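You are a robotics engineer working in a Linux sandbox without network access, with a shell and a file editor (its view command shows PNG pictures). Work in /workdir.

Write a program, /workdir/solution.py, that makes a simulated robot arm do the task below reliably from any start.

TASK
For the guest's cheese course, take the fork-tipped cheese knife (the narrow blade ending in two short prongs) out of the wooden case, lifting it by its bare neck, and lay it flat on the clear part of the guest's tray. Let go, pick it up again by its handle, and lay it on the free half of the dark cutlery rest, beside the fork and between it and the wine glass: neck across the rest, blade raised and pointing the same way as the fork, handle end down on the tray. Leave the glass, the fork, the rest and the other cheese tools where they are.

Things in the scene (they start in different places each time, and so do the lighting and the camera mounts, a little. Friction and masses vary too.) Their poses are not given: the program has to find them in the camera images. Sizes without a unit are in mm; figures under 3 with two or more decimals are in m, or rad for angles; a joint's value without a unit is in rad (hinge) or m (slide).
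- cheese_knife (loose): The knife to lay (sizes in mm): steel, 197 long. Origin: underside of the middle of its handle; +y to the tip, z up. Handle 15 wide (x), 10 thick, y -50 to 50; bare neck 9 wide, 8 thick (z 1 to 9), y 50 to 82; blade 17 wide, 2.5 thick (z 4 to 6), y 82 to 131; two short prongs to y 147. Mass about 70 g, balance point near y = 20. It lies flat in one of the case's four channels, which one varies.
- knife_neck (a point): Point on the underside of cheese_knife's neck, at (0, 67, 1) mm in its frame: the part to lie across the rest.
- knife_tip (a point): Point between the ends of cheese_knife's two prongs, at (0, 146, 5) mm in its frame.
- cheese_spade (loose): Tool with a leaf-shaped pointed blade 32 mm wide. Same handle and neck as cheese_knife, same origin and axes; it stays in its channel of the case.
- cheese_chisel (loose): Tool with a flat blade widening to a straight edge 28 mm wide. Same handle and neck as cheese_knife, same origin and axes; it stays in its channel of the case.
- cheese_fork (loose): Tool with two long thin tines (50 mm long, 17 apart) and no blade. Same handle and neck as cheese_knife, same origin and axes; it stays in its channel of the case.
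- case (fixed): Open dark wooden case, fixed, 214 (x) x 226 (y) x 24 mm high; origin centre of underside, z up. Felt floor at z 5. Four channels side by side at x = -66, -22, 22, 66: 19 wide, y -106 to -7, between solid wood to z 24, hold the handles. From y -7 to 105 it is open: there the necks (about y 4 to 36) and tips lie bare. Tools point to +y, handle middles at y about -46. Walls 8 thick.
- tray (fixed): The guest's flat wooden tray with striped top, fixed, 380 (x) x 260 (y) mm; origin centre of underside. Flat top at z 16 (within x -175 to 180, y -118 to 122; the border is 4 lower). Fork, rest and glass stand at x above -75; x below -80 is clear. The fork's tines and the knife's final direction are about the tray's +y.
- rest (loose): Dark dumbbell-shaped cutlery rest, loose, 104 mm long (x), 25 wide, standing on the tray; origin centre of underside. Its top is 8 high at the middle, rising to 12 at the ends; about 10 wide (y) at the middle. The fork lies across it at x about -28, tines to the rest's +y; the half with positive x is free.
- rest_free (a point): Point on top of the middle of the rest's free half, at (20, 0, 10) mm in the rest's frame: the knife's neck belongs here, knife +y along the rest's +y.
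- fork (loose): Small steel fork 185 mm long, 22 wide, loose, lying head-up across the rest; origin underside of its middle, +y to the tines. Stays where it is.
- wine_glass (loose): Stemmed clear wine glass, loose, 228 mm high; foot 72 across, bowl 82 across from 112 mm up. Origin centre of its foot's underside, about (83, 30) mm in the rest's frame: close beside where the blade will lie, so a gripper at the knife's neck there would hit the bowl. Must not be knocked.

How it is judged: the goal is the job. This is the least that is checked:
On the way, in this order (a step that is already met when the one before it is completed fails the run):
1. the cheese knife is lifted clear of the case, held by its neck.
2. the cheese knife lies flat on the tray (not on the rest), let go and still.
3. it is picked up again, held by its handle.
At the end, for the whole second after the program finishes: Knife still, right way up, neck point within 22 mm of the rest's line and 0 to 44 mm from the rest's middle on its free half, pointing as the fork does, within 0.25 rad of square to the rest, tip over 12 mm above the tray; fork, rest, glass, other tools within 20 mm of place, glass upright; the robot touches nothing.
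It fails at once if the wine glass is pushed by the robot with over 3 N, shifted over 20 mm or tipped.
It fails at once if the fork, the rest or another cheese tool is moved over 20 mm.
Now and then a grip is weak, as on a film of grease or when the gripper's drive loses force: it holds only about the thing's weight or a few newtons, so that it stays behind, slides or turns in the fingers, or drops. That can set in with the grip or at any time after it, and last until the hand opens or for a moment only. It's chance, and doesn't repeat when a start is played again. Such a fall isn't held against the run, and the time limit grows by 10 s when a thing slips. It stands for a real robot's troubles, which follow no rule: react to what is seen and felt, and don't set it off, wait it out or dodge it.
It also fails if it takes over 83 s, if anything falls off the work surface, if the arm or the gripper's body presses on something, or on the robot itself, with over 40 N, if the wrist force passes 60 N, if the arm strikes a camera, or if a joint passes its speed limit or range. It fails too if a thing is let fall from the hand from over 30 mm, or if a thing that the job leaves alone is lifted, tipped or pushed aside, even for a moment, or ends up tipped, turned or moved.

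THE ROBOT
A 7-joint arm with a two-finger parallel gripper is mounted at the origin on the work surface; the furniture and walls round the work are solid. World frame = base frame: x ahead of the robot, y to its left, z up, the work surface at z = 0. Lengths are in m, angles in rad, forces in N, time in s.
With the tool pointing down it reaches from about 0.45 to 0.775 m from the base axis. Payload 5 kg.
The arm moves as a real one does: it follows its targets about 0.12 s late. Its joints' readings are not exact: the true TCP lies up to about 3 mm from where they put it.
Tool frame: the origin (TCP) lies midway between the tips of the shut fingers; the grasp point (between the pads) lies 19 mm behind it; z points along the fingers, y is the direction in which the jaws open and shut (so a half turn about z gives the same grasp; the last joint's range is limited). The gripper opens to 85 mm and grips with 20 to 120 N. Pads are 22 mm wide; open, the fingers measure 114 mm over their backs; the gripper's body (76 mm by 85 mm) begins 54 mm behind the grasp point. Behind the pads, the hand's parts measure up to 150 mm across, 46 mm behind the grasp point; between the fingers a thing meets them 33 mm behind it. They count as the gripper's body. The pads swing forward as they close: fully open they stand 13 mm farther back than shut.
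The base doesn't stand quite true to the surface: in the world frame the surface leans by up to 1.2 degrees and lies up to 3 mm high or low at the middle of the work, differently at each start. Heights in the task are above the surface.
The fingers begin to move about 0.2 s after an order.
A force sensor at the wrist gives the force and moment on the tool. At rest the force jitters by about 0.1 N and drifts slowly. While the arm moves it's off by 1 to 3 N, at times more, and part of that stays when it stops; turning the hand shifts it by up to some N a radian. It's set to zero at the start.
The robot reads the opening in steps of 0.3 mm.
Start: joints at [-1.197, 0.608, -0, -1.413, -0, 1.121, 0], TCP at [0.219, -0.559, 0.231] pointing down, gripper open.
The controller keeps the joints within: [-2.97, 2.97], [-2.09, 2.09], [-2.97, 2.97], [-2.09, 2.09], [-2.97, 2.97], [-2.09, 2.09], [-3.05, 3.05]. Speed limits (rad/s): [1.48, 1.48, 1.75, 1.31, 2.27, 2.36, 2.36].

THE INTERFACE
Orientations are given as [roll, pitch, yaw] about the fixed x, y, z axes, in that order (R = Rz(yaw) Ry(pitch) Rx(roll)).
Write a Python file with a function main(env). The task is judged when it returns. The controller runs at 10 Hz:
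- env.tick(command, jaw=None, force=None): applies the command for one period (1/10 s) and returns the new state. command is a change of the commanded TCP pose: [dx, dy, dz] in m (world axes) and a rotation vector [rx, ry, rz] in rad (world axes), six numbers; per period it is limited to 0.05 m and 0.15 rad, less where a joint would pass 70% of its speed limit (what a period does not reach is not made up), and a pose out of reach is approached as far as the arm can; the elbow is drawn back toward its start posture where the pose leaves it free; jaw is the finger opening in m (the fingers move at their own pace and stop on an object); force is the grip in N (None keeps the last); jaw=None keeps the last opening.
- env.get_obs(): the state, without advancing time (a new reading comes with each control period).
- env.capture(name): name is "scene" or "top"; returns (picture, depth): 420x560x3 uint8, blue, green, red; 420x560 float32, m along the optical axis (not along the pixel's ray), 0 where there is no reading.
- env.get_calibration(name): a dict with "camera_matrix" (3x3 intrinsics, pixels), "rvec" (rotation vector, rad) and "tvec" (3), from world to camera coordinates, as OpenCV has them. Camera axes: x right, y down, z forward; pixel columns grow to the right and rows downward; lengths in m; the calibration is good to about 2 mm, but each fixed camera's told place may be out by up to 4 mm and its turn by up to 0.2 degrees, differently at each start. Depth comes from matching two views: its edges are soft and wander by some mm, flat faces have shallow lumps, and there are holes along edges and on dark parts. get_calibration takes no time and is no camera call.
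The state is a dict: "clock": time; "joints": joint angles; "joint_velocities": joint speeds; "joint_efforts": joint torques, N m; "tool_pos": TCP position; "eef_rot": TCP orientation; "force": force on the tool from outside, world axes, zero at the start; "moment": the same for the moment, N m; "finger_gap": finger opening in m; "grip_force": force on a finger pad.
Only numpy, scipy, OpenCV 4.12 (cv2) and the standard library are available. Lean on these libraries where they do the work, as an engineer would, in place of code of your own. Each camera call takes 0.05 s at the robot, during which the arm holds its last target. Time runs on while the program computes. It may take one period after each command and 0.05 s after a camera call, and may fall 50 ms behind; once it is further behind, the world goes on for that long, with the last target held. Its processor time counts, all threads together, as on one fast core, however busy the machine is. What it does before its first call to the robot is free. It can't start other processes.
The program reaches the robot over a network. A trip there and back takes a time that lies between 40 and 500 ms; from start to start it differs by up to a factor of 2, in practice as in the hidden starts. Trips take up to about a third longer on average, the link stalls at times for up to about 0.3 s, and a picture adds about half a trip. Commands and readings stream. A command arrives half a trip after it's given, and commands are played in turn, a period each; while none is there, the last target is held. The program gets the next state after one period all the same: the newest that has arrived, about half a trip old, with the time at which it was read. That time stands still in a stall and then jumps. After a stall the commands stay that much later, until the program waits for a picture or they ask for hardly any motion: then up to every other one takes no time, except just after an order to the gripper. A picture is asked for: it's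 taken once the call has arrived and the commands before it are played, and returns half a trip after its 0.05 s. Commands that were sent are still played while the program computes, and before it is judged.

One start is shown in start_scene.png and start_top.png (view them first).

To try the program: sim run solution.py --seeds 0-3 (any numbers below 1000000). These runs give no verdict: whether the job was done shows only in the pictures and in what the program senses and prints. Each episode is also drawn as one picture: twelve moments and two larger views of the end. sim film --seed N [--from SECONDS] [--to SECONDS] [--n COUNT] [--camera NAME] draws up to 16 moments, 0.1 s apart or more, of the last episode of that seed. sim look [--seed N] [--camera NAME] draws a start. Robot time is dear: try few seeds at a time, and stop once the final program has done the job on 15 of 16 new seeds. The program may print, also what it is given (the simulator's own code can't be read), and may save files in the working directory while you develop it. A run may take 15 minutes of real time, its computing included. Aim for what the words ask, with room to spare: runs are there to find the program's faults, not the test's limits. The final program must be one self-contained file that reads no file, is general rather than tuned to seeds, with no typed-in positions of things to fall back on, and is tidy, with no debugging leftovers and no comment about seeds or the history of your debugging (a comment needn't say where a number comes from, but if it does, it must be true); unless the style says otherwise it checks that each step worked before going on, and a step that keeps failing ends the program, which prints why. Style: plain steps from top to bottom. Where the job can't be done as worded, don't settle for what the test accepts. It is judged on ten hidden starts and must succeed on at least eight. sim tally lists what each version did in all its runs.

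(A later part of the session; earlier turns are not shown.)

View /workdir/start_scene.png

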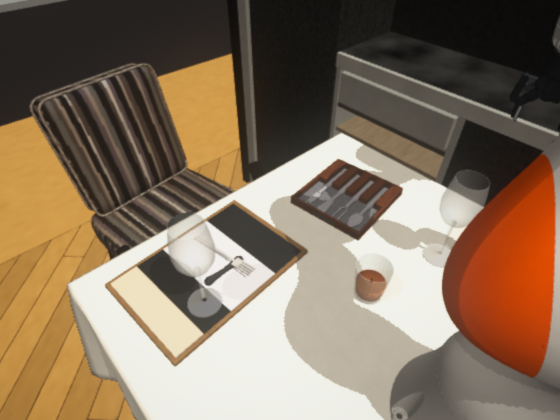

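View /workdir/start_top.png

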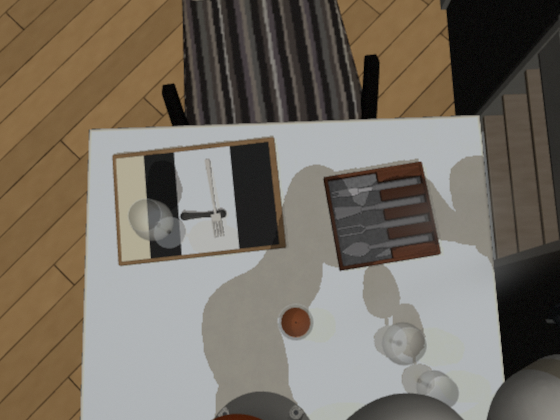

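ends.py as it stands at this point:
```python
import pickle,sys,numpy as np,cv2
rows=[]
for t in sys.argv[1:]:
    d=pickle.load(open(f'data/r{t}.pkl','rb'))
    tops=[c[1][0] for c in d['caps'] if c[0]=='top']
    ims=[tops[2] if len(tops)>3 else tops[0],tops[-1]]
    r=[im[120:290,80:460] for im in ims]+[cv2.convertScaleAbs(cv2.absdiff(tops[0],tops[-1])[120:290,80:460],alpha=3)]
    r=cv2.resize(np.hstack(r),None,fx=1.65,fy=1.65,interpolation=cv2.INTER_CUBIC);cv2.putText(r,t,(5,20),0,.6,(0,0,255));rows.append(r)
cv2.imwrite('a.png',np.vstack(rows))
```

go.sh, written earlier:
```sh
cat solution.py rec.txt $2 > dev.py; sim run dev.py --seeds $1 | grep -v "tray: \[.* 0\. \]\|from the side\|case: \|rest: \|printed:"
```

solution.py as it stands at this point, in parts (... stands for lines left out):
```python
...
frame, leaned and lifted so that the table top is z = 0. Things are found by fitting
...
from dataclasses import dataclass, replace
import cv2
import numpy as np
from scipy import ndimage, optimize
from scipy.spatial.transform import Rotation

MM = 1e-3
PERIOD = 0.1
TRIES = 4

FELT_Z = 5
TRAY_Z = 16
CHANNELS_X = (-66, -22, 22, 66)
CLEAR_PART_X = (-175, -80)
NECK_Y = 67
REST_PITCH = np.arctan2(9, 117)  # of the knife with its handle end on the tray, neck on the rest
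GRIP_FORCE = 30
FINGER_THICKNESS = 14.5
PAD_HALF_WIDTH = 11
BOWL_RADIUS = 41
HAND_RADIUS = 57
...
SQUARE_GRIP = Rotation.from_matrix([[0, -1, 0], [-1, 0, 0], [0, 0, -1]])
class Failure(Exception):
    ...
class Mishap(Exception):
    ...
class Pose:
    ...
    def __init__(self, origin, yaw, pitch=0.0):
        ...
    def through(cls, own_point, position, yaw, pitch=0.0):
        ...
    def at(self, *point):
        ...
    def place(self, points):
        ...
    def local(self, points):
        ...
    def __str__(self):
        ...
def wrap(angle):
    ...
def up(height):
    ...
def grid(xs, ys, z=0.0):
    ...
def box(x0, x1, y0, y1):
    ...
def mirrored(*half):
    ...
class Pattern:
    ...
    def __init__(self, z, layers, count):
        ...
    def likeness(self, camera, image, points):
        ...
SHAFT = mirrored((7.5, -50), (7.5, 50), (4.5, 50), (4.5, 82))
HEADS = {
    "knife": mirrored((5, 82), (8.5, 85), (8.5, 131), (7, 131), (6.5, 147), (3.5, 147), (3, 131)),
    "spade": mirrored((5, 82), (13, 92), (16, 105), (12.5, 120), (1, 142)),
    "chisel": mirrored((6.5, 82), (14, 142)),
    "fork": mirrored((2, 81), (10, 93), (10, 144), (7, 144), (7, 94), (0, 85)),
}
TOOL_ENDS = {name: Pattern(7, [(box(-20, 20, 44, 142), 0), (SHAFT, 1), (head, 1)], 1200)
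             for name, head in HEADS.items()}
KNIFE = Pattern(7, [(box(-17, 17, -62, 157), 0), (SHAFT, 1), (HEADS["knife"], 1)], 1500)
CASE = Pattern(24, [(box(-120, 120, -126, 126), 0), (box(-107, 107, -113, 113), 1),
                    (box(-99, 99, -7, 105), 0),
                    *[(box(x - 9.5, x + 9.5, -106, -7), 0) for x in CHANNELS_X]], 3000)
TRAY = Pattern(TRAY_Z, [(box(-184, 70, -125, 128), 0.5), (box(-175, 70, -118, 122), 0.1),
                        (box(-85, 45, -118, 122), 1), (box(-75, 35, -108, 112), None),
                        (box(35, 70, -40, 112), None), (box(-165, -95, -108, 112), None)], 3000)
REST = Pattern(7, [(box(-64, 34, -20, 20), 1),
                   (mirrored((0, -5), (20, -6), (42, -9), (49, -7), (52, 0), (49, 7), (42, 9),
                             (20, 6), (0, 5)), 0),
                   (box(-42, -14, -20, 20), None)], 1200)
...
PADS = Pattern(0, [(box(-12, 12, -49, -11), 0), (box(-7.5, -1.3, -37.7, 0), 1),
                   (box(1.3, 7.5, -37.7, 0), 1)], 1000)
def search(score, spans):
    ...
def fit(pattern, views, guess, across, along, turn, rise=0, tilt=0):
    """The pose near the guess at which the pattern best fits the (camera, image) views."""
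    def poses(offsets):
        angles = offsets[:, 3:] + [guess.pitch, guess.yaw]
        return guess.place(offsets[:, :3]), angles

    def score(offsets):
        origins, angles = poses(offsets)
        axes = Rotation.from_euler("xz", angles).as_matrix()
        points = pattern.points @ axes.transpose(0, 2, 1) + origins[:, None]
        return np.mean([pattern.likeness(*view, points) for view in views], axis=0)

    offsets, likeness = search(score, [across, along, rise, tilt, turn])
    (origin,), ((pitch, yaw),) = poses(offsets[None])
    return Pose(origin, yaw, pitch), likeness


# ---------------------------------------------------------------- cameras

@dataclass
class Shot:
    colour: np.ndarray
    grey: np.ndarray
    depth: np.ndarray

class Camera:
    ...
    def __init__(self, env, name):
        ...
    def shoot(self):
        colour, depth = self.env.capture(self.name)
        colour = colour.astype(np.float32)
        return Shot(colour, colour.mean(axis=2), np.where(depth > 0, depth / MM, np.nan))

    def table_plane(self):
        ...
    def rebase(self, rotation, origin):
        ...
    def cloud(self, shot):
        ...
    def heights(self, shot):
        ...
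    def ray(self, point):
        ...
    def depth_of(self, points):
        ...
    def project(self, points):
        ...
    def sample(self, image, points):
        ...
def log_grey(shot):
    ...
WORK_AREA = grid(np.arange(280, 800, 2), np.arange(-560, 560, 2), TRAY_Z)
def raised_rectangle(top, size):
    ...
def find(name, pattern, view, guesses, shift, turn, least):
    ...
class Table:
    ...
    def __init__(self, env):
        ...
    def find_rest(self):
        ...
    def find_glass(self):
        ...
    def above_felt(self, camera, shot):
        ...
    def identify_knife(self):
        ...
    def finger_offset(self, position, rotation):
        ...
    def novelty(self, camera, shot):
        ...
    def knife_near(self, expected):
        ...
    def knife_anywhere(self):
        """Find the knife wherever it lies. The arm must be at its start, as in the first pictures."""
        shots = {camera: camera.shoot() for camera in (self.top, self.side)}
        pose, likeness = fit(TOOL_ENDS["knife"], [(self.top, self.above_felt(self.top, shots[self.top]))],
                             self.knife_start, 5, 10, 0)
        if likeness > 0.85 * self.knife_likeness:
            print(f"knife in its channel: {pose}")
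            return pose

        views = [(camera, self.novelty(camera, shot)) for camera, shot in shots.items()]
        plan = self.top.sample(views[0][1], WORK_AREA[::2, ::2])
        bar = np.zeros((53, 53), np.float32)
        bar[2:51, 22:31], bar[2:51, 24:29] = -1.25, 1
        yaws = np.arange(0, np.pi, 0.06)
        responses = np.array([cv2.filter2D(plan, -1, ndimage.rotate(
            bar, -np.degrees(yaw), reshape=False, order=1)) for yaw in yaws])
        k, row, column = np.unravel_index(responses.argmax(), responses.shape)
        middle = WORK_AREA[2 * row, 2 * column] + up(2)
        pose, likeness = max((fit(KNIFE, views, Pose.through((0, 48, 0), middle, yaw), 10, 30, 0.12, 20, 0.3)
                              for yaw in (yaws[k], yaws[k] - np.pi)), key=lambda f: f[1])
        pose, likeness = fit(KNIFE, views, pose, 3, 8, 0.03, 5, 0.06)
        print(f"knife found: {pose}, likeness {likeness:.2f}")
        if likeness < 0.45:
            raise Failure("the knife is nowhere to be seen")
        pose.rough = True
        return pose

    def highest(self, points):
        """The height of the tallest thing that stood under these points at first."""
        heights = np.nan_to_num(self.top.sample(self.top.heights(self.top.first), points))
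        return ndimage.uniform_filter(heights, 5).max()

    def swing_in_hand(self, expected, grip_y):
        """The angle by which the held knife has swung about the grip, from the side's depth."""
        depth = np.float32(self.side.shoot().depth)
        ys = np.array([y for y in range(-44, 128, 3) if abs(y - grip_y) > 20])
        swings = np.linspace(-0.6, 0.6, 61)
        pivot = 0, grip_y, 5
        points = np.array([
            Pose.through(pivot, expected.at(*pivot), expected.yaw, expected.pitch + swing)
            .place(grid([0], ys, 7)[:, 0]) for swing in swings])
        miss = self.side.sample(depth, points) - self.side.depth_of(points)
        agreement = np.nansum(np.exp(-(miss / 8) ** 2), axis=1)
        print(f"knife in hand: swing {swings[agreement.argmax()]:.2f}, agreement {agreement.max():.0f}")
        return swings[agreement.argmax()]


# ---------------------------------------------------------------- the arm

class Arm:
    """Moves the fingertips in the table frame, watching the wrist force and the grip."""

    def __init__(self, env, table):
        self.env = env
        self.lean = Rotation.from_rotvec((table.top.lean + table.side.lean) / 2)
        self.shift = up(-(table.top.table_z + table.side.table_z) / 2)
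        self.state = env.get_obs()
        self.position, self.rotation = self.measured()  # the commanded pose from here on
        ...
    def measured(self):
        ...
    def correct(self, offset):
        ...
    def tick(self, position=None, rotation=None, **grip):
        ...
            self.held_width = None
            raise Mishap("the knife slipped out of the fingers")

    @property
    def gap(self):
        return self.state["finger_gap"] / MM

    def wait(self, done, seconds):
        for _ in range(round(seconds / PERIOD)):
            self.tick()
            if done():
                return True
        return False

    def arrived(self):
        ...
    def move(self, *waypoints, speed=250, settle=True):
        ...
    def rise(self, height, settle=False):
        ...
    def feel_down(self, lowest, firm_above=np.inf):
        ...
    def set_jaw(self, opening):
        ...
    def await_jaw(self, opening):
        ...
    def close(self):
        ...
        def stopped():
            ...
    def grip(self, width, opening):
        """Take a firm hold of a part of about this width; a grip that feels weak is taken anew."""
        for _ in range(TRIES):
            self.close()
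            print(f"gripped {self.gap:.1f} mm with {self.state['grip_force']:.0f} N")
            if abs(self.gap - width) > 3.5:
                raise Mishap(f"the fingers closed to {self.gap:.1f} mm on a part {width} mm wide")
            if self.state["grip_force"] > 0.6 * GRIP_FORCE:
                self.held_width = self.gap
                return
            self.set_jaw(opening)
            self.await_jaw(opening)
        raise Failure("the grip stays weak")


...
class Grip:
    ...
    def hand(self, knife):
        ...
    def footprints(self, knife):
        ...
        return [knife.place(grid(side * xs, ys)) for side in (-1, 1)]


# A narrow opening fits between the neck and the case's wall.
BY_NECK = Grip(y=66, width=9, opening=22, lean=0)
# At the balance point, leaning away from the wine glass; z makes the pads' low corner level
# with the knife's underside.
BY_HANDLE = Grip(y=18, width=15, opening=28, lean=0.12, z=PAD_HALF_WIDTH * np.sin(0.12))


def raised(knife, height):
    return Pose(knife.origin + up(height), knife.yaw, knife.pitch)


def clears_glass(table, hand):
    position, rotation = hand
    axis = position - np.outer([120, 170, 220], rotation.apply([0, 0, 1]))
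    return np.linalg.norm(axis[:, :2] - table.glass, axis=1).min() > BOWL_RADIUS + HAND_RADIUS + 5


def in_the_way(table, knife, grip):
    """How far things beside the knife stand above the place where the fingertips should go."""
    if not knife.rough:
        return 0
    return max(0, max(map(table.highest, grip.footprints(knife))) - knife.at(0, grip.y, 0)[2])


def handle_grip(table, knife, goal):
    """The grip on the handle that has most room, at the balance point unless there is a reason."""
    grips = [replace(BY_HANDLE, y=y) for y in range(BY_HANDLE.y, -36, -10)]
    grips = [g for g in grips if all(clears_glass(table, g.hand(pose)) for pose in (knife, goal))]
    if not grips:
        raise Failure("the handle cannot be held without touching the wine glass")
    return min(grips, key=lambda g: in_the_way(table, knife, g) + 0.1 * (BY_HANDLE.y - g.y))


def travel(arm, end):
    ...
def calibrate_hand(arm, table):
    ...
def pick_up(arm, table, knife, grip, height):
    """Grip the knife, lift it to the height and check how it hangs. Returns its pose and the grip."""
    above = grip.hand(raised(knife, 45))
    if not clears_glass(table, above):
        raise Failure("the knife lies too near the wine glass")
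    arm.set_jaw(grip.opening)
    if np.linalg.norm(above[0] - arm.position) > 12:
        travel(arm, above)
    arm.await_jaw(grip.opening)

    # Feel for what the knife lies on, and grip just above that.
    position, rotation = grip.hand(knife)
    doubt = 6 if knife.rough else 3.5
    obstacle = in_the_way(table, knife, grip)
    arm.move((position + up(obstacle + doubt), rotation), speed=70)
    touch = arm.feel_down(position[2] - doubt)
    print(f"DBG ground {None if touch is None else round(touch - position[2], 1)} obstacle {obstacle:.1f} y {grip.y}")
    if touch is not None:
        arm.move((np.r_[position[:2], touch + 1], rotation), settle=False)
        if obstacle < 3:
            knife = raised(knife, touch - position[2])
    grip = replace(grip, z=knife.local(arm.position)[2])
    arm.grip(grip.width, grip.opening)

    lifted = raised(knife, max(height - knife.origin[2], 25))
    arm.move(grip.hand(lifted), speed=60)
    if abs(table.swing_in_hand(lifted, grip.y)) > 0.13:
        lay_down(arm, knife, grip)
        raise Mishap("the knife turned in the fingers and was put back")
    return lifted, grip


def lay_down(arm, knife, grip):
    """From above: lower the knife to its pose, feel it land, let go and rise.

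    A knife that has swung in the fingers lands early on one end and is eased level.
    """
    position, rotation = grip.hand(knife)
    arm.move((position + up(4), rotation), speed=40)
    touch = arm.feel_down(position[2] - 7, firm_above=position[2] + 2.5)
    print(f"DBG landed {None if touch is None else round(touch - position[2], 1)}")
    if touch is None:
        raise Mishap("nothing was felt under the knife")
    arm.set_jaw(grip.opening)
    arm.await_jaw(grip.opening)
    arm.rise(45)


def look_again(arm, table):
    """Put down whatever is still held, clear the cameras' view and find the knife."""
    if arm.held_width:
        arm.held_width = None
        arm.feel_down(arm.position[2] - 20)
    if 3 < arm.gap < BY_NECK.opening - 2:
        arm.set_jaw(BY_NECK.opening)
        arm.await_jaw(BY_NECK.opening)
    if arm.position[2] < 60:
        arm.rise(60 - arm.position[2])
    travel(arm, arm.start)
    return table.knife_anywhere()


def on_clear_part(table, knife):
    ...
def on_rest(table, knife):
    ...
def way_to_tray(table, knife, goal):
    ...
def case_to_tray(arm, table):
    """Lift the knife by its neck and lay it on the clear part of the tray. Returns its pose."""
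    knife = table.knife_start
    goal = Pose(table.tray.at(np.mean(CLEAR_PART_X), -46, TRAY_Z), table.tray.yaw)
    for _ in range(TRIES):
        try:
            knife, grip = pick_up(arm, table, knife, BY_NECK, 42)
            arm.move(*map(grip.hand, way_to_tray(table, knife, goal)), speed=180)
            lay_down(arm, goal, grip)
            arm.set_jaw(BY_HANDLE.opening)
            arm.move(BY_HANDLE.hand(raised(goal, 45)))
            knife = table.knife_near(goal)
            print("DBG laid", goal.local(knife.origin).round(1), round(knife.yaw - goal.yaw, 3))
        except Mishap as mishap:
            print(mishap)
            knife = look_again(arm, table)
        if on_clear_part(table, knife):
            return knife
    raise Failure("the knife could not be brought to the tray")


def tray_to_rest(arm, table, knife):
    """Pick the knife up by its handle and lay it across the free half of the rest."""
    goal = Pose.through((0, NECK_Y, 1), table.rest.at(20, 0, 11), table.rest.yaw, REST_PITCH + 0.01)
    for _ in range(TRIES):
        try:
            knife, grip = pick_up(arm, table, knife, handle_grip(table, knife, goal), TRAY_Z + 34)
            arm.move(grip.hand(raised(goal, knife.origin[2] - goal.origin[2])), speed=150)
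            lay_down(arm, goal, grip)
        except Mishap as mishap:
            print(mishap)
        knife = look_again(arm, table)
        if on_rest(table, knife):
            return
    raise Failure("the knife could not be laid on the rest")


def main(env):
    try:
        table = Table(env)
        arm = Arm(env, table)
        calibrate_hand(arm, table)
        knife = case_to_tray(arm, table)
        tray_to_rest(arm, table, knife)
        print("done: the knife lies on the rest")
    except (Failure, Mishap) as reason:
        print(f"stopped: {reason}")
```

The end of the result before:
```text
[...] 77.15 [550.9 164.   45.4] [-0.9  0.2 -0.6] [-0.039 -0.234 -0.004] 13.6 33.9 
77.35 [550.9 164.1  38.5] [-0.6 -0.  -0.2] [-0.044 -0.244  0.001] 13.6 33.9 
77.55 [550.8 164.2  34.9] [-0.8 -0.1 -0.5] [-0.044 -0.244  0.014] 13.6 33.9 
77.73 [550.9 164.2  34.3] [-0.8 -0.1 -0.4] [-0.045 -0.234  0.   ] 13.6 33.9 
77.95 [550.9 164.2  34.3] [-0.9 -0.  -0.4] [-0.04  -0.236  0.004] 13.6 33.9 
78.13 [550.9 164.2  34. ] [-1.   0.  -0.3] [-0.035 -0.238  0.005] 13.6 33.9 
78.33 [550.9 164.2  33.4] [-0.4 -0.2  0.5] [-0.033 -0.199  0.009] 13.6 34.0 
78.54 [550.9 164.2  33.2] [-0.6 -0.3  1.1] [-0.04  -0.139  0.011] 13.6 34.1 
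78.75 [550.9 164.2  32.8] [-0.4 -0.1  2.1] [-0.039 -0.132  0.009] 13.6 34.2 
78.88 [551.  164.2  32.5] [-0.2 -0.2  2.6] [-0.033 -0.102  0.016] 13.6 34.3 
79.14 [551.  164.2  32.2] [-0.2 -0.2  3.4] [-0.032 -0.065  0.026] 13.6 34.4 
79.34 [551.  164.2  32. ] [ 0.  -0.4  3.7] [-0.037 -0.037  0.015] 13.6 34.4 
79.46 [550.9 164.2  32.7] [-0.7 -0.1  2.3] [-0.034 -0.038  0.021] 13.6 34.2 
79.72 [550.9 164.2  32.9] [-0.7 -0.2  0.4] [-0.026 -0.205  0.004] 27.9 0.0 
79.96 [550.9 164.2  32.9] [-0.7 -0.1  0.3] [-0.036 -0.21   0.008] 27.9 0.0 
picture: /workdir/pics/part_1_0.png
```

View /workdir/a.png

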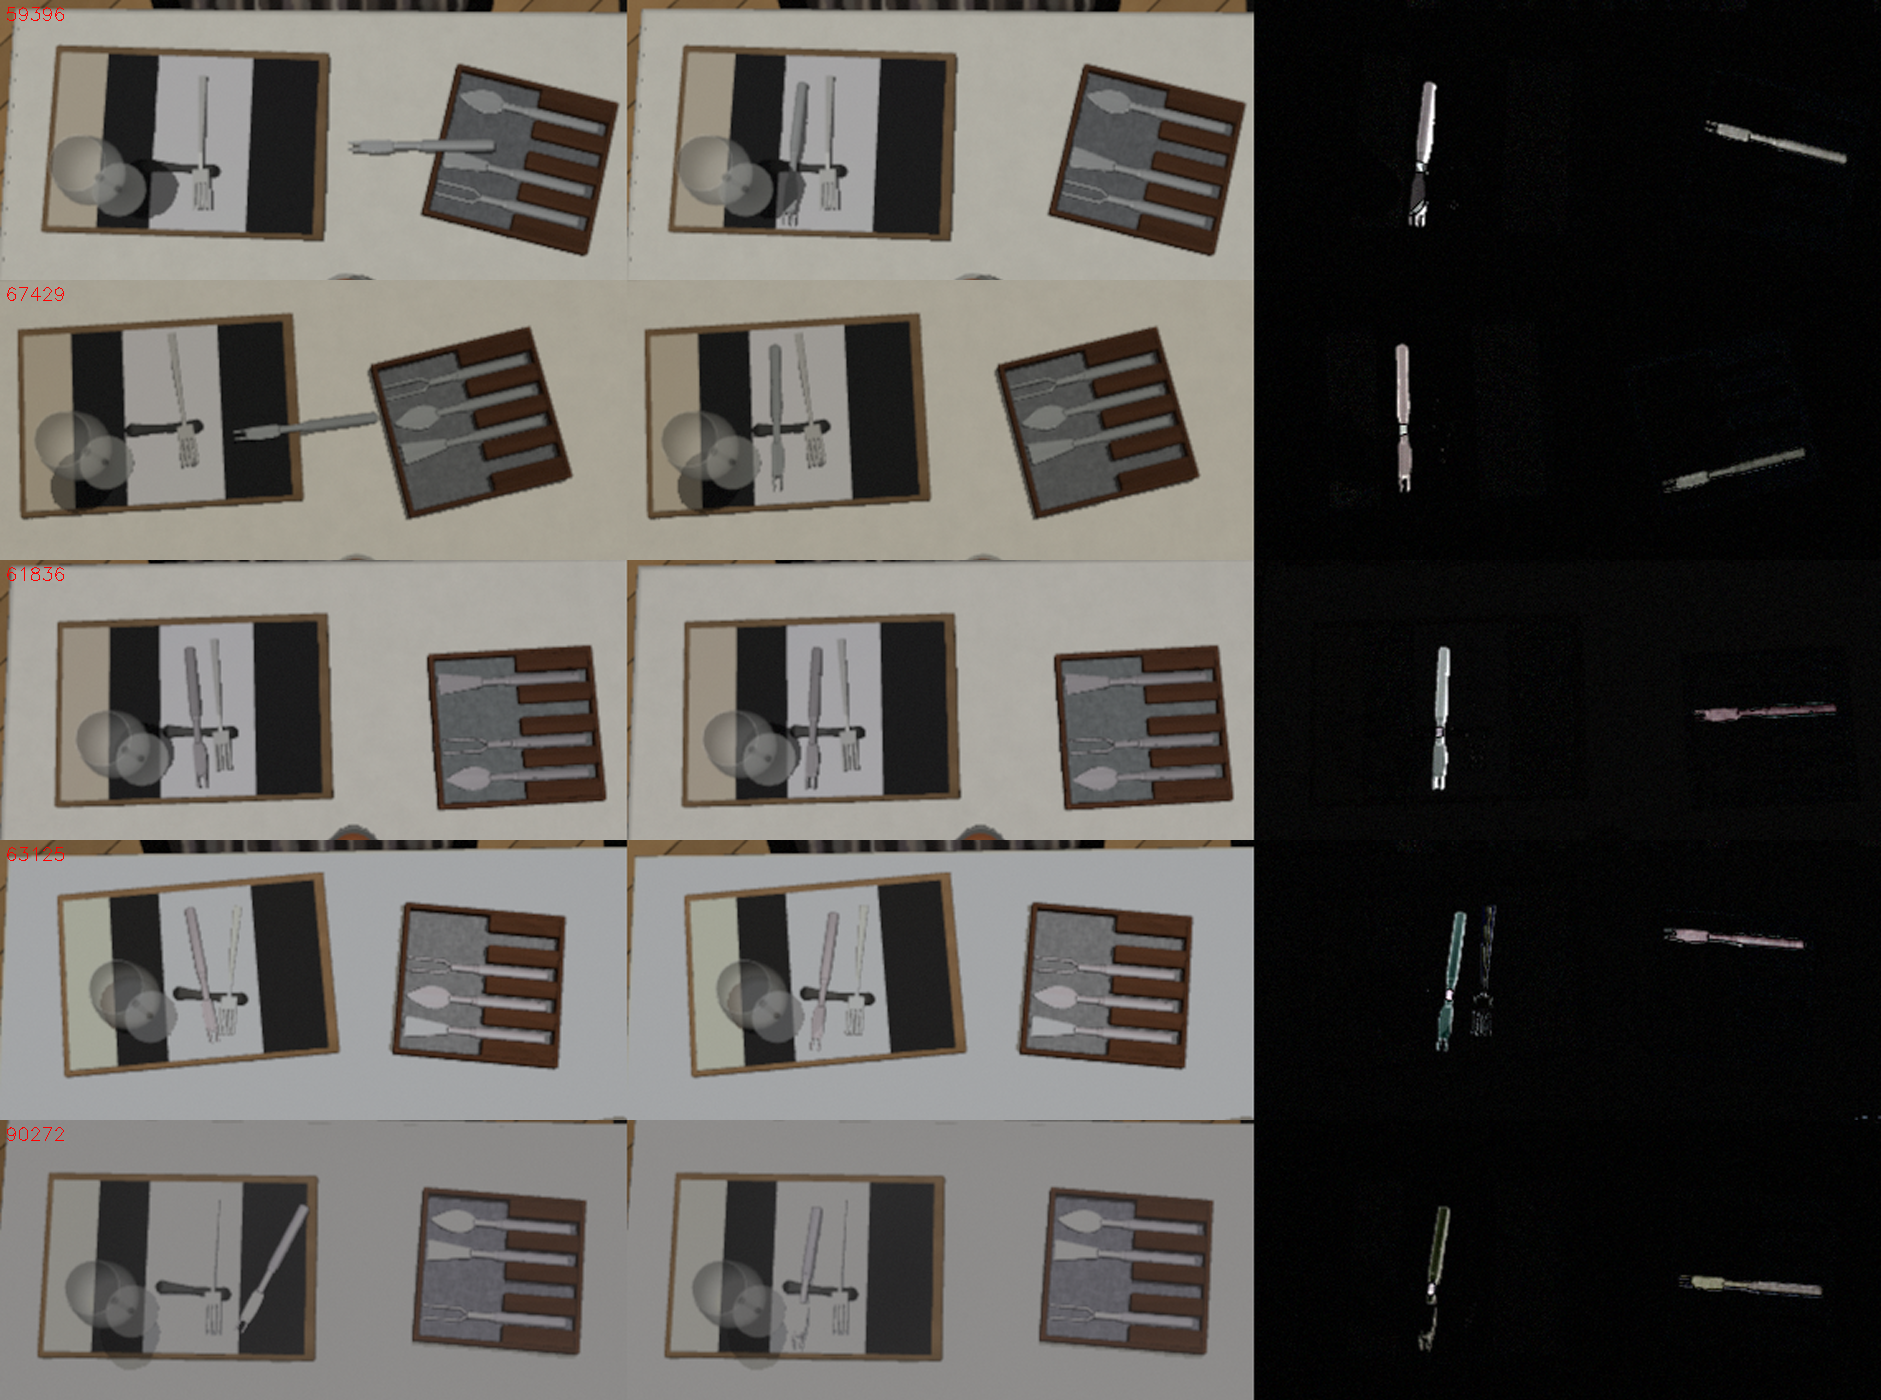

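```bash
cd /workdir; cat > off2.py <<'E'
import pickle,glob,time,sys,numpy as np,cv2,io,contextlib
import solution as S
class Env:
    def __init__(s,d): s.d=d;s.i=0
    def get_calibration(s,n): return s.d['cal'][n]
    def capture(s,n):
        c=s.d['caps'][s.i];s.i+=1;assert c[0]==n;return c[1]
def refine(t,shots,pose,cams,bias):
    line=S.grid([-2,0,2],np.r_[-42:44:3,88:126:3],0).reshape(-1,3);line[:,2]=np.where(line[:,1]<50,10,6.5)
    ray=t.top.ray(pose.origin);ray=ray/ray[2]
    best=[]
    for dz in np.arange(-12,12.1,.5):
      ps=np.arange(-.3,.301,.01)
      P=[S.Pose.through((0,48,5),pose.at(0,48,5)+ray*dz,pose.yaw,pose.pitch+p) for p in ps]
      pts=np.array([p.place(line) for p in P]);sc=0
      for c in cams:
        miss=c.sample(np.float32(shots[c].depth),pts)-c.depth_of(pts)-bias
        sc=sc+np.nansum(np.exp(-(miss/6)**2),axis=1)
      best.append((sc.max(),P[sc.argmax()]))
    return max(best,key=lambda b:b[0])[1]
for f in sorted(glob.glob('data/r*.pkl')):
    d=pickle.load(open(f,'rb'));e=Env(d)
    with contextlib.redirect_stdout(io.StringIO()): t=S.Table(e)
    for i,c in enumerate(d['caps']):
        if i>3 and c[0]=='top':
            e.i=i;shots={c:c.shoot() for c in(t.top,t.side)};e.i=i
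            with contextlib.redirect_stdout(io.StringIO()): p=t.knife_anywhere()
            if not p.rough: continue
            fm=lambda p:'%5.1f %5.1f %6.3f'%(p.at(0,18,0)[2],p.at(0,66,0)[2],p.pitch)
            print(f[5:],'last' if i==len(d['caps'])-2 else 'drop',fm(p),'|',' | '.join(fm(refine(t,shots,p,cams,0)) for cams in([t.top],[t.side],[t.top,t.side])))
    for x in(-103,103,-44): print('   wall',round(t.highest(t.case.place(S.grid(x+np.linspace(-7,7,8),np.linspace(20,42,12),20))),1),end='')
    print('  fork',round(t.highest(t.rest.place(S.grid(-28+np.linspace(-7,7,8),np.linspace(30,52,12),15))),1),round(t.highest(t.tray.place(S.grid(-128+np.linspace(-7,7,8),np.linspace(30,52,12),15))),1))
E
python3 off2.py
```

```text
r54710.pkl last  20.3  22.7  0.050 |  21.1  23.0  0.040 |  20.7  24.0  0.070 |  21.3  23.7  0.050
   wall 16.9   wall 14.3   wall 6.7  fork 29.3 13.9
r59396.pkl drop  26.8  20.9 -0.123 |  21.8  20.7 -0.023 |  22.8  19.3 -0.073 |  22.8  19.3 -0.073
r59396.pkl drop  24.5  24.0 -0.009 |  23.0  22.5 -0.009 |  22.9  23.4  0.011 |  22.9  23.4  0.011
r59396.pkl last  20.5  22.8  0.048 |  20.0  24.7  0.098 |  22.7  25.5  0.058 |  20.3  24.5  0.088
   wall 16.8   wall 17.0   wall 6.8  fork 28.4 16.1
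r61836.pkl drop  19.1  20.3  0.024 |  18.3  22.4  0.084 |  22.8  24.5  0.034 |  18.3  22.4  0.084
r61836.pkl last  20.1  21.6  0.033 |  19.8  24.2  0.093 |  13.5  20.8  0.153 |  19.3  23.7  0.093
   wall 14.6   wall 17.7   wall 8.6  fork 30.6 12.3
r63125.pkl drop  15.9  19.2  0.070 |  17.4  20.7  0.070 |  15.7  21.0  0.110 |  17.6  21.4  0.080
r63125.pkl last  17.0  20.8  0.080 |  18.2  22.5  0.090 |  16.1  21.4  0.110 |  17.7  22.0  0.090
   wall 15.9   wall 17.2   wall 7.4  fork 27.7 16.2
r63285.pkl last  17.6  20.6  0.062 |  19.8  23.3  0.072 |  20.8  24.3  0.072 |  19.5  23.4  0.082
   wall 19.5   wall 18.0   wall 4.7  fork 29.7 15.2
r67429.pkl drop  11.5  15.5  0.085 |   6.9  14.3  0.155 |   7.0  13.5  0.135 |   6.7  13.7  0.145
r67429.pkl last  20.2  23.0  0.058 |  20.2  23.0  0.058 |  14.9  21.5  0.138 |  20.4  23.7  0.068
   wall 16.4   wall 13.6   wall 5.3  fork 29.3 17.2
r84644.pkl last  19.6  22.1  0.052 |  18.9  23.3  0.092 |  23.4  25.4  0.042 |  18.9  23.3  0.092
   wall 19.1   wall 17.7   wall 5.4  fork 26.5 16.2
r90272.pkl drop  16.5  15.0 -0.031 |  14.5  15.4  0.019 |  15.6  15.6 -0.001 |  15.3  15.7  0.009
r90272.pkl last  17.1  20.4  0.070 |  19.8  23.6  0.080 |  26.2  27.7  0.030 |  20.0  24.3  0.090
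   wall 19.1   wall 19.9   wall 6.6  fork 26.4 13.2
```

```bash
cd /workdir; python3 - <<'E'
s=open('solution.py').read()
def rep(a,b):
    global s
    assert a in s,a
    s=s.replace(a,b)
def span(a,b,new):
    global s
    i=s.index(a);j=s.index(b,i);s=s[:i]+new+s[j:]
rep("TRIES = 4\n","TRIES = 4\nTIME_LIMIT = 83\n")
rep("FELT_Z = 5\n","FELT_Z = 5\nCASE_Z = 24\n")
rep("CASE = Pattern(24, [(box(-120, 120, -126, 126), 0), (box(-107, 107, -113, 113), 1),\n                    (box(-99, 99, -7, 105), 0),\n                    *[","CASE = Pattern(CASE_Z, [(box(-120, 120, -126, 126), 0), (box(-107, 107, -113, 113), 1),\n                        (box(-99, 99, -7, 105), 0),\n                        *[")
rep("depth: np.ndarray\n","depth: np.ndarray  # NaN where there is no reading\n")
rep('''# ---------------------------------------------------------------- cameras
''','''def fit_by_depth(poses, shots, ys):
    """The pose whose knife's back, at the places ys, agrees with most depth readings, and how many."""
    back = np.c_[np.zeros(len(ys)), ys, np.where(ys < 82, 9.5, 6.5)]
    points = np.array([pose.place(back) for pose in poses])
    misses = np.array([camera.sample(shot.depth, points) - camera.depth_of(points)
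                       for camera, shot in shots.items()])
    agreement = np.nansum(np.exp(-(misses / 7) ** 2), axis=(0, 2))
    return poses[agreement.argmax()], agreement.max()


# ---------------------------------------------------------------- cameras
''')
rep("np.where(depth > 0, depth / MM, np.nan))","np.float32(np.where(depth > 0, depth / MM, np.nan)))")
span("        pose, likeness = fit(KNIFE, views, pose, 3, 8","\n\n# ---------------------------------------------------------------- the arm",'''        pose, likeness = fit(KNIFE, views, pose, 3, 8, 0.03, 5, 0.06)
        if likeness < 0.45:
            raise Failure("the knife is nowhere to be seen")

        # Shadows mislead the pictures as to height and pitch; take those from the depth.
        middle = pose.at(0, 48, 5)
        pose, _ = fit_by_depth(
            [Pose.through((0, 48, 5), middle + shift * self.top.ray(middle), pose.yaw, pose.pitch + tilt)
             for shift in range(-10, 11) for tilt in np.linspace(-0.2, 0.2, 21)],
            shots, np.r_[-42:44:1.5, 88:126:1.5])
        pose.rough = True
        print(f"knife found: {pose}, likeness {likeness:.2f}")
        return pose

    def hangs_true(self, expected, grip_y):
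        """Whether the held knife is seen as expected, not swung about the grip."""
        pivot = 0, grip_y, 5
        pose, agreement = fit_by_depth(
            [Pose.through(pivot, expected.at(*pivot), expected.yaw, expected.pitch + swing)
             for swing in np.linspace(-0.6, 0.6, 61)],
            {self.side: self.side.shoot()}, np.r_[-44:grip_y - 20:3, grip_y + 20:128:3])
        print(f"knife in hand: swung by {pose.pitch - expected.pitch:.2f}, agreement {agreement:.0f}")
        return abs(pose.pitch - expected.pitch) < 0.13 and agreement > 4

    def highest(self, points):
        """The height of the tallest thing under these points, the knife apart.

        The depth rounds off narrow things, so the case and the tray count with their known shapes.
        """
        seen = np.nan_to_num(self.top.sample(self.top.heights(self.top.first), points))
        x, y, _ = self.case.local(points).T
        over_case = (abs(x) < 109) & (abs(y) < 115)
        over_felt = (abs(x) < 97) & (y > -5) & (y < 103)
        x, y, _ = self.tray.local(points).T
        over_tray = (abs(x) < 192) & (abs(y) < 132)
        known = np.select([over_felt, over_case, over_tray], [FELT_Z, CASE_Z, TRAY_Z])
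        return max(known.max(), ndimage.uniform_filter(seen, 5).max())
''')
rep('''    def wait(self, done''','''    @property
    def grips_firmly(self):
        return self.state["grip_force"] > 0.6 * GRIP_FORCE

    def wait(self, done''')
rep('if self.state["grip_force"] > 0.6 * GRIP_FORCE:','if self.grips_firmly:')
rep("BY_HANDLE = Grip(y=18","BY_HANDLE = Grip(y=21")
span("def in_the_way(","def handle_grip(",'''def ground_beside(table, knife, grip):
    """The height of what the open fingers would come down on, relative to the knife's underside."""
    if not knife.rough:
        return 0
    return max(map(table.highest, grip.footprints(knife))) - knife.at(0, grip.y, 0)[2]


''')
rep("key=lambda g: in_the_way(table, knife, g) + 0.1 * (BY_HANDLE.y - g.y))","key=lambda g: max(ground_beside(table, knife, g), 2) - 0.1 * g.y)")
span("    # Feel for what the knife lies on","def look_again(",'''    # Feel for what the knife lies on, and grip just above that.
    position, rotation = grip.hand(knife)
    start, lowest = (max(ground_beside(table, knife, grip) + 5, -2), -2) if knife.rough else (3.5, -4.5)
    arm.move((position + up(start), rotation), speed=70)
    touch = arm.feel_down(position[2] + lowest)
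    print(f"DBG ground {None if touch is None else round(touch - position[2], 1)} start {start:.1f} y {grip.y}")
    if touch is not None:
        arm.move((np.r_[position[:2], touch + 1.2], rotation), settle=False)
        if not knife.rough:
            arm.correct(up(position[2] - touch))
    held = replace(grip, z=knife.local(arm.position)[2])
    arm.grip(grip.width, grip.opening)

    lifted = raised(knife, max(height - knife.origin[2], 25))
    arm.move(held.hand(lifted), speed=60)
    if not (table.hangs_true(lifted, grip.y) and arm.grips_firmly):
        lay_down(arm, knife, held)
        raise Mishap("the knife was not held well and was put back")
    # Fingertips that reach below the knife are the first to land when it is laid down.
    return lifted, replace(held, z=max(held.z, grip.z))


def lay_down(arm, knife, grip):
    """From above: lower the knife to its pose, feel it land, let go and rise.

    The creep begins high enough not to ram a knife that has just dropped. One that has
    swung in the fingers lands early on one end and is eased level.
    """
    position, rotation = grip.hand(knife)
    arm.move((position + up(7.5), rotation), speed=40)
    touch = arm.feel_down(position[2] - 8, firm_above=position[2] + 2.5)
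    print(f"DBG landed {None if touch is None else round(touch - position[2], 1)}")
    if touch is None:
        raise Mishap("nothing was felt under the knife")
    arm.set_jaw(grip.opening)
    arm.await_jaw(grip.opening)
    arm.rise(45)


''')
rep('''            lay_down(arm, goal, grip)
        except Mishap as mishap:
            print(mishap)
        knife = look''','''            lay_down(arm, goal, grip)
            if arm.state["clock"] > TIME_LIMIT - 9:
                print("the knife was felt to land on the rest; no time is left to look at it")
                return
        except Mishap as mishap:
            print(mishap)
        knife = look''')
rep('print("done: the knife lies on the rest")','print("done")')
open('solution.py','w').write(s)
E
cat > hook2.txt <<'E'

PLAN={'59396':(1,-.24,'drop',1),'67429':(1,-.17,'swing',1),'54710':(2,.12,'drop',.040),'61836':(2,-.02,'drop',1),'63125':(1,-.01,'drop',.036),'90272':(2,.0,'swing',1)}
def _hook(s,c,k):
    if s.o is None: return k
    st,y,kind,z=PLAN['%d'%(abs(s.d['cal']['top']['tvec'][0])*1e6)]
    g=s.o['finger_gap']*1000;p=s.o['tool_pos']
    go=(p[1]>y-.03 and p[2]>.03 and abs(c[1])>.002) if z==1 else (c[2]<-.0005 and p[1]>y-.05)
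    if s.hook is None and s.o['grip_force']>20 and abs(g-(7.8 if st==1 else 13.8))<1 and go:
        s.hook=0; print('HOOK',kind); return dict(jaw=(g+(1.15 if kind=='swing' else 4))/1000)
    if s.hook is not None:
        s.hook+=1
        if s.hook==(10 if kind=='swing' else 2) and not k: return dict(jaw=0)
    return k
E
bash go.sh 0-3 hook2.txt;  bash go.sh 5 hook2.txt; python3 ends.py 59396 67429 54710 61836 63125
```

View /workdir/a.png

```text
seed 0: ran (63.38 s, 2.83 s of it while the program computed)
  peaks (forces smoothed over 0.04 s; joint_speed as a share of its limit): {'wrist_N': 35.67, 'joint_speed': 0.6}
      1.8 knife in channel 2: [ 531.4 -364.4    5. ] yaw -0.243 pitch 0.000, likeness [0.57 0.84 0.95 0.77]
      5.3 fingers seen off by [ 3.2 -2.2 -2.1], likeness 0.94
     11.6 DBG ground -1.3 start 3.5 y 66
     12.9 gripped 7.8 mm with 34 N
     14.9 knife in hand: swung by 0.00, agreement 22
     15.7 HOOK drop
     16.5 the knife slipped out of the fingers
     21.5 knife found: [ 541.5 -204.7   25.3] yaw 0.047 pitch -0.204, likeness 0.84
     25.9 DBG ground None start -2.0 y 66
     26.7 gripped 7.8 mm with 34 N
     28.8 knife in hand: swung by 0.02, agreement 25
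     38.1 DBG landed -0.7
     41.4 knife on the tray: [587.6  13.8  16. ] yaw 1.554 pitch 0.000, likeness 0.87
     41.4 DBG laid [ 1.5 -1.3  0. ] 0.01
     46.2 DBG ground -1.8 start 3.5 y 21
     47.6 gripped 13.8 mm with 32 N
     49.5 knife in hand: swung by -0.04, agreement 17
     55.7 DBG landed 2.5
     61.9 knife found: [570.5 160.8  18.1] yaw 1.500 pitch 0.098, likeness 0.86
     61.9 neck at (19.5, 1.0) on the rest, turned -0.00
     61.9 done
    tag 59396
seed 1: ran (45.28 s, 2.07 s of it while the program computed)
  peaks (forces smoothed over 0.04 s; joint_speed as a share of its limit): {'wrist_N': 17.58, 'joint_speed': 0.51}
      1.7 knife in channel 0: [ 453.7 -323.8    5. ] yaw 0.226 pitch 0.000, likeness [0.92 0.82 0.73 0.51]
      5.0 fingers seen off by [-3.7  3.5 -0.4], likeness 0.95
      9.8 DBG ground 0.7 start 3.5 y 66
     11.1 gripped 7.8 mm with 33 N
     12.8 knife in hand: swung by 0.00, agreement 11
     13.9 HOOK swing
     20.5 DBG landed 2.5
     23.4 knife on the tray: [578.7  32.2  16. ] yaw 1.617 pitch 0.000, likeness 0.85
     23.4 DBG laid [-0.7 -1.   0. ] 0.002
     27.8 DBG ground -1.8 start 3.5 y 21
     29.1 gripped 13.8 mm with 32 N
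     30.8 knife in hand: swung by -0.04, agreement 25
     37.7 DBG landed -0.7
     43.9 knife found: [567.5 168.9  20.5] yaw 1.615 pitch 0.068, likeness 0.81
     43.9 neck at (17.8, 2.1) on the rest, turned -0.01
     43.9 done
    tag 67429
seed 2: ran (42.82 s, 2.07 s of it while the program computed)
  peaks (forces smoothed over 0.04 s; joint_speed as a share of its limit): {'wrist_N': 18.63, 'joint_speed': 0.53}
      1.6 knife in channel 1: [ 468.1 -350.8    5. ] yaw -0.202 pitch 0.000, likeness [0.57 0.94 0.76 0.84]
      4.7 fingers seen off by [ 3.6 -1.1 -4.1], likeness 0.94
     10.3 DBG ground -0.7 start 3.5 y 66
     11.6 gripped 7.8 mm with 34 N
     13.4 knife in hand: swung by 0.02, agreement 16
     22.7 DBG landed -1.3
     25.8 knife on the tray: [612.5  25.5  16. ] yaw 1.664 pitch 0.000, likeness 0.93
     25.8 DBG laid [1.7 1.4 0. ] 0.009
     30.2 DBG ground -2.1 start 3.5 y 21
     31.6 gripped 13.8 mm with 32 N
     33.2 knife in hand: swung by -0.02, agreement 24
     35.0 HOOK drop
     35.8 the knife slipped out of the fingers
     41.4 knife found: [498.5 132.8  19.1] yaw -1.568 pitch 0.061, likeness 0.79
     41.4 neck at (3.7, -40.3) on the rest, turned -3.05
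     41.4 stopped: the handle cannot be held without touching the wine glass
    tag 54710
seed 3: ran (66.73 s, 2.92 s of it while the program computed)
  peaks (forces smoothed over 0.04 s; joint_speed as a share of its limit): {'wrist_N': 22.4, 'joint_speed': 0.49}
      1.8 knife in channel 2: [ 509.3 -362.2    5. ] yaw 0.042 pitch 0.000, likeness [0.71 0.48 0.91 0.81]
      5.2 fingers seen off by [ 0.5 -5.   0.8], likeness 0.94
     11.3 DBG ground -1.0 start 3.5 y 66
     12.8 gripped 7.8 mm with 34 N
     14.7 knife in hand: swung by 0.02, agreement 13
     23.4 DBG landed 0.6
     26.7 knife on the tray: [566.   -0.7  16. ] yaw 1.603 pitch 0.000, likeness 0.91
     26.7 DBG laid [ 1.7 -0.   0. ] 0.014
     30.6 DBG ground -0.2 start 3.5 y 21
     32.0 gripped 13.8 mm with 32 N
     33.8 knife in hand: swung by -0.04, agreement 26
     33.9 HOOK drop
     34.8 the knife slipped out of the fingers
     40.1 knife found: [561.7  16.9  15.3] yaw 1.630 pitch 0.002, likeness 0.92
     40.1 neck at (-98.6, -14.3) on the rest, turned 0.09
     48.1 DBG ground 0.8 start 6.7 y 21
     49.5 gripped 13.8 mm with 32 N
     51.4 knife in hand: swung by -0.02, agreement 27
     58.9 DBG landed -0.6
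     65.3 knife found: [551.1 129.1  16.8] yaw 1.542 pitch 0.107, likeness 0.82
     65.3 neck at (19.1, -0.7) on the rest, turned 0.00
     65.3 done
    tag 61836
seed 0 drawn, picture: /workdir/pics/film_31_0.png
seed 1 drawn, picture: /workdir/pics/film_31_1.png
seed 2 drawn, picture: /workdir/pics/film_31_2.png
seed 3 drawn, picture: /workdir/pics/film_31_3.png
4 run
seed 5: ran (70.64 s, 2.79 s of it while the program computed)
  peaks (forces smoothed over 0.04 s; joint_speed as a share of its limit): {'wrist_N': 17.87, 'joint_speed': 0.44}
      1.7 knife in channel 3: [ 586.9 -332.2    5. ] yaw -0.109 pitch 0.000, likeness [0.81 0.7  0.51 0.9 ]
      5.3 fingers seen off by [-2.  -1.7  0.2], likeness 0.94
     10.8 DBG ground -0.0 start 3.5 y 66
     12.1 gripped 7.8 mm with 33 N
     13.9 knife in hand: swung by 0.24, agreement 12
     19.3 DBG landed 0.1
     20.7 the knife was not held well and was put back
     24.4 knife in its channel: [ 586.5 -331.3    5. ] yaw -0.109 pitch 0.000
     30.4 DBG ground -0.0 start 3.5 y 66
     31.9 gripped 7.8 mm with 33 N
     33.7 knife in hand: swung by 0.00, agreement 17
     37.0 HOOK drop
     37.9 the knife slipped out of the fingers
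     44.0 knife found: [603.8  10.3  15. ] yaw 1.679 pitch -0.008, likeness 0.89
     52.0 DBG ground 0.1 start 6.2 y 21
     53.3 gripped 13.8 mm with 32 N
     55.5 knife in hand: swung by -0.02, agreement 27
     63.0 DBG landed -1.0
     69.2 knife found: [582.8 106.9  18.1] yaw 1.454 pitch 0.080, likeness 0.82
     69.2 neck at (19.1, 0.9) on the rest, turned -0.01
     69.2 done
    tag 63125
seed 5 drawn, picture: /workdir/pics/film_32_5.png
1 run
```

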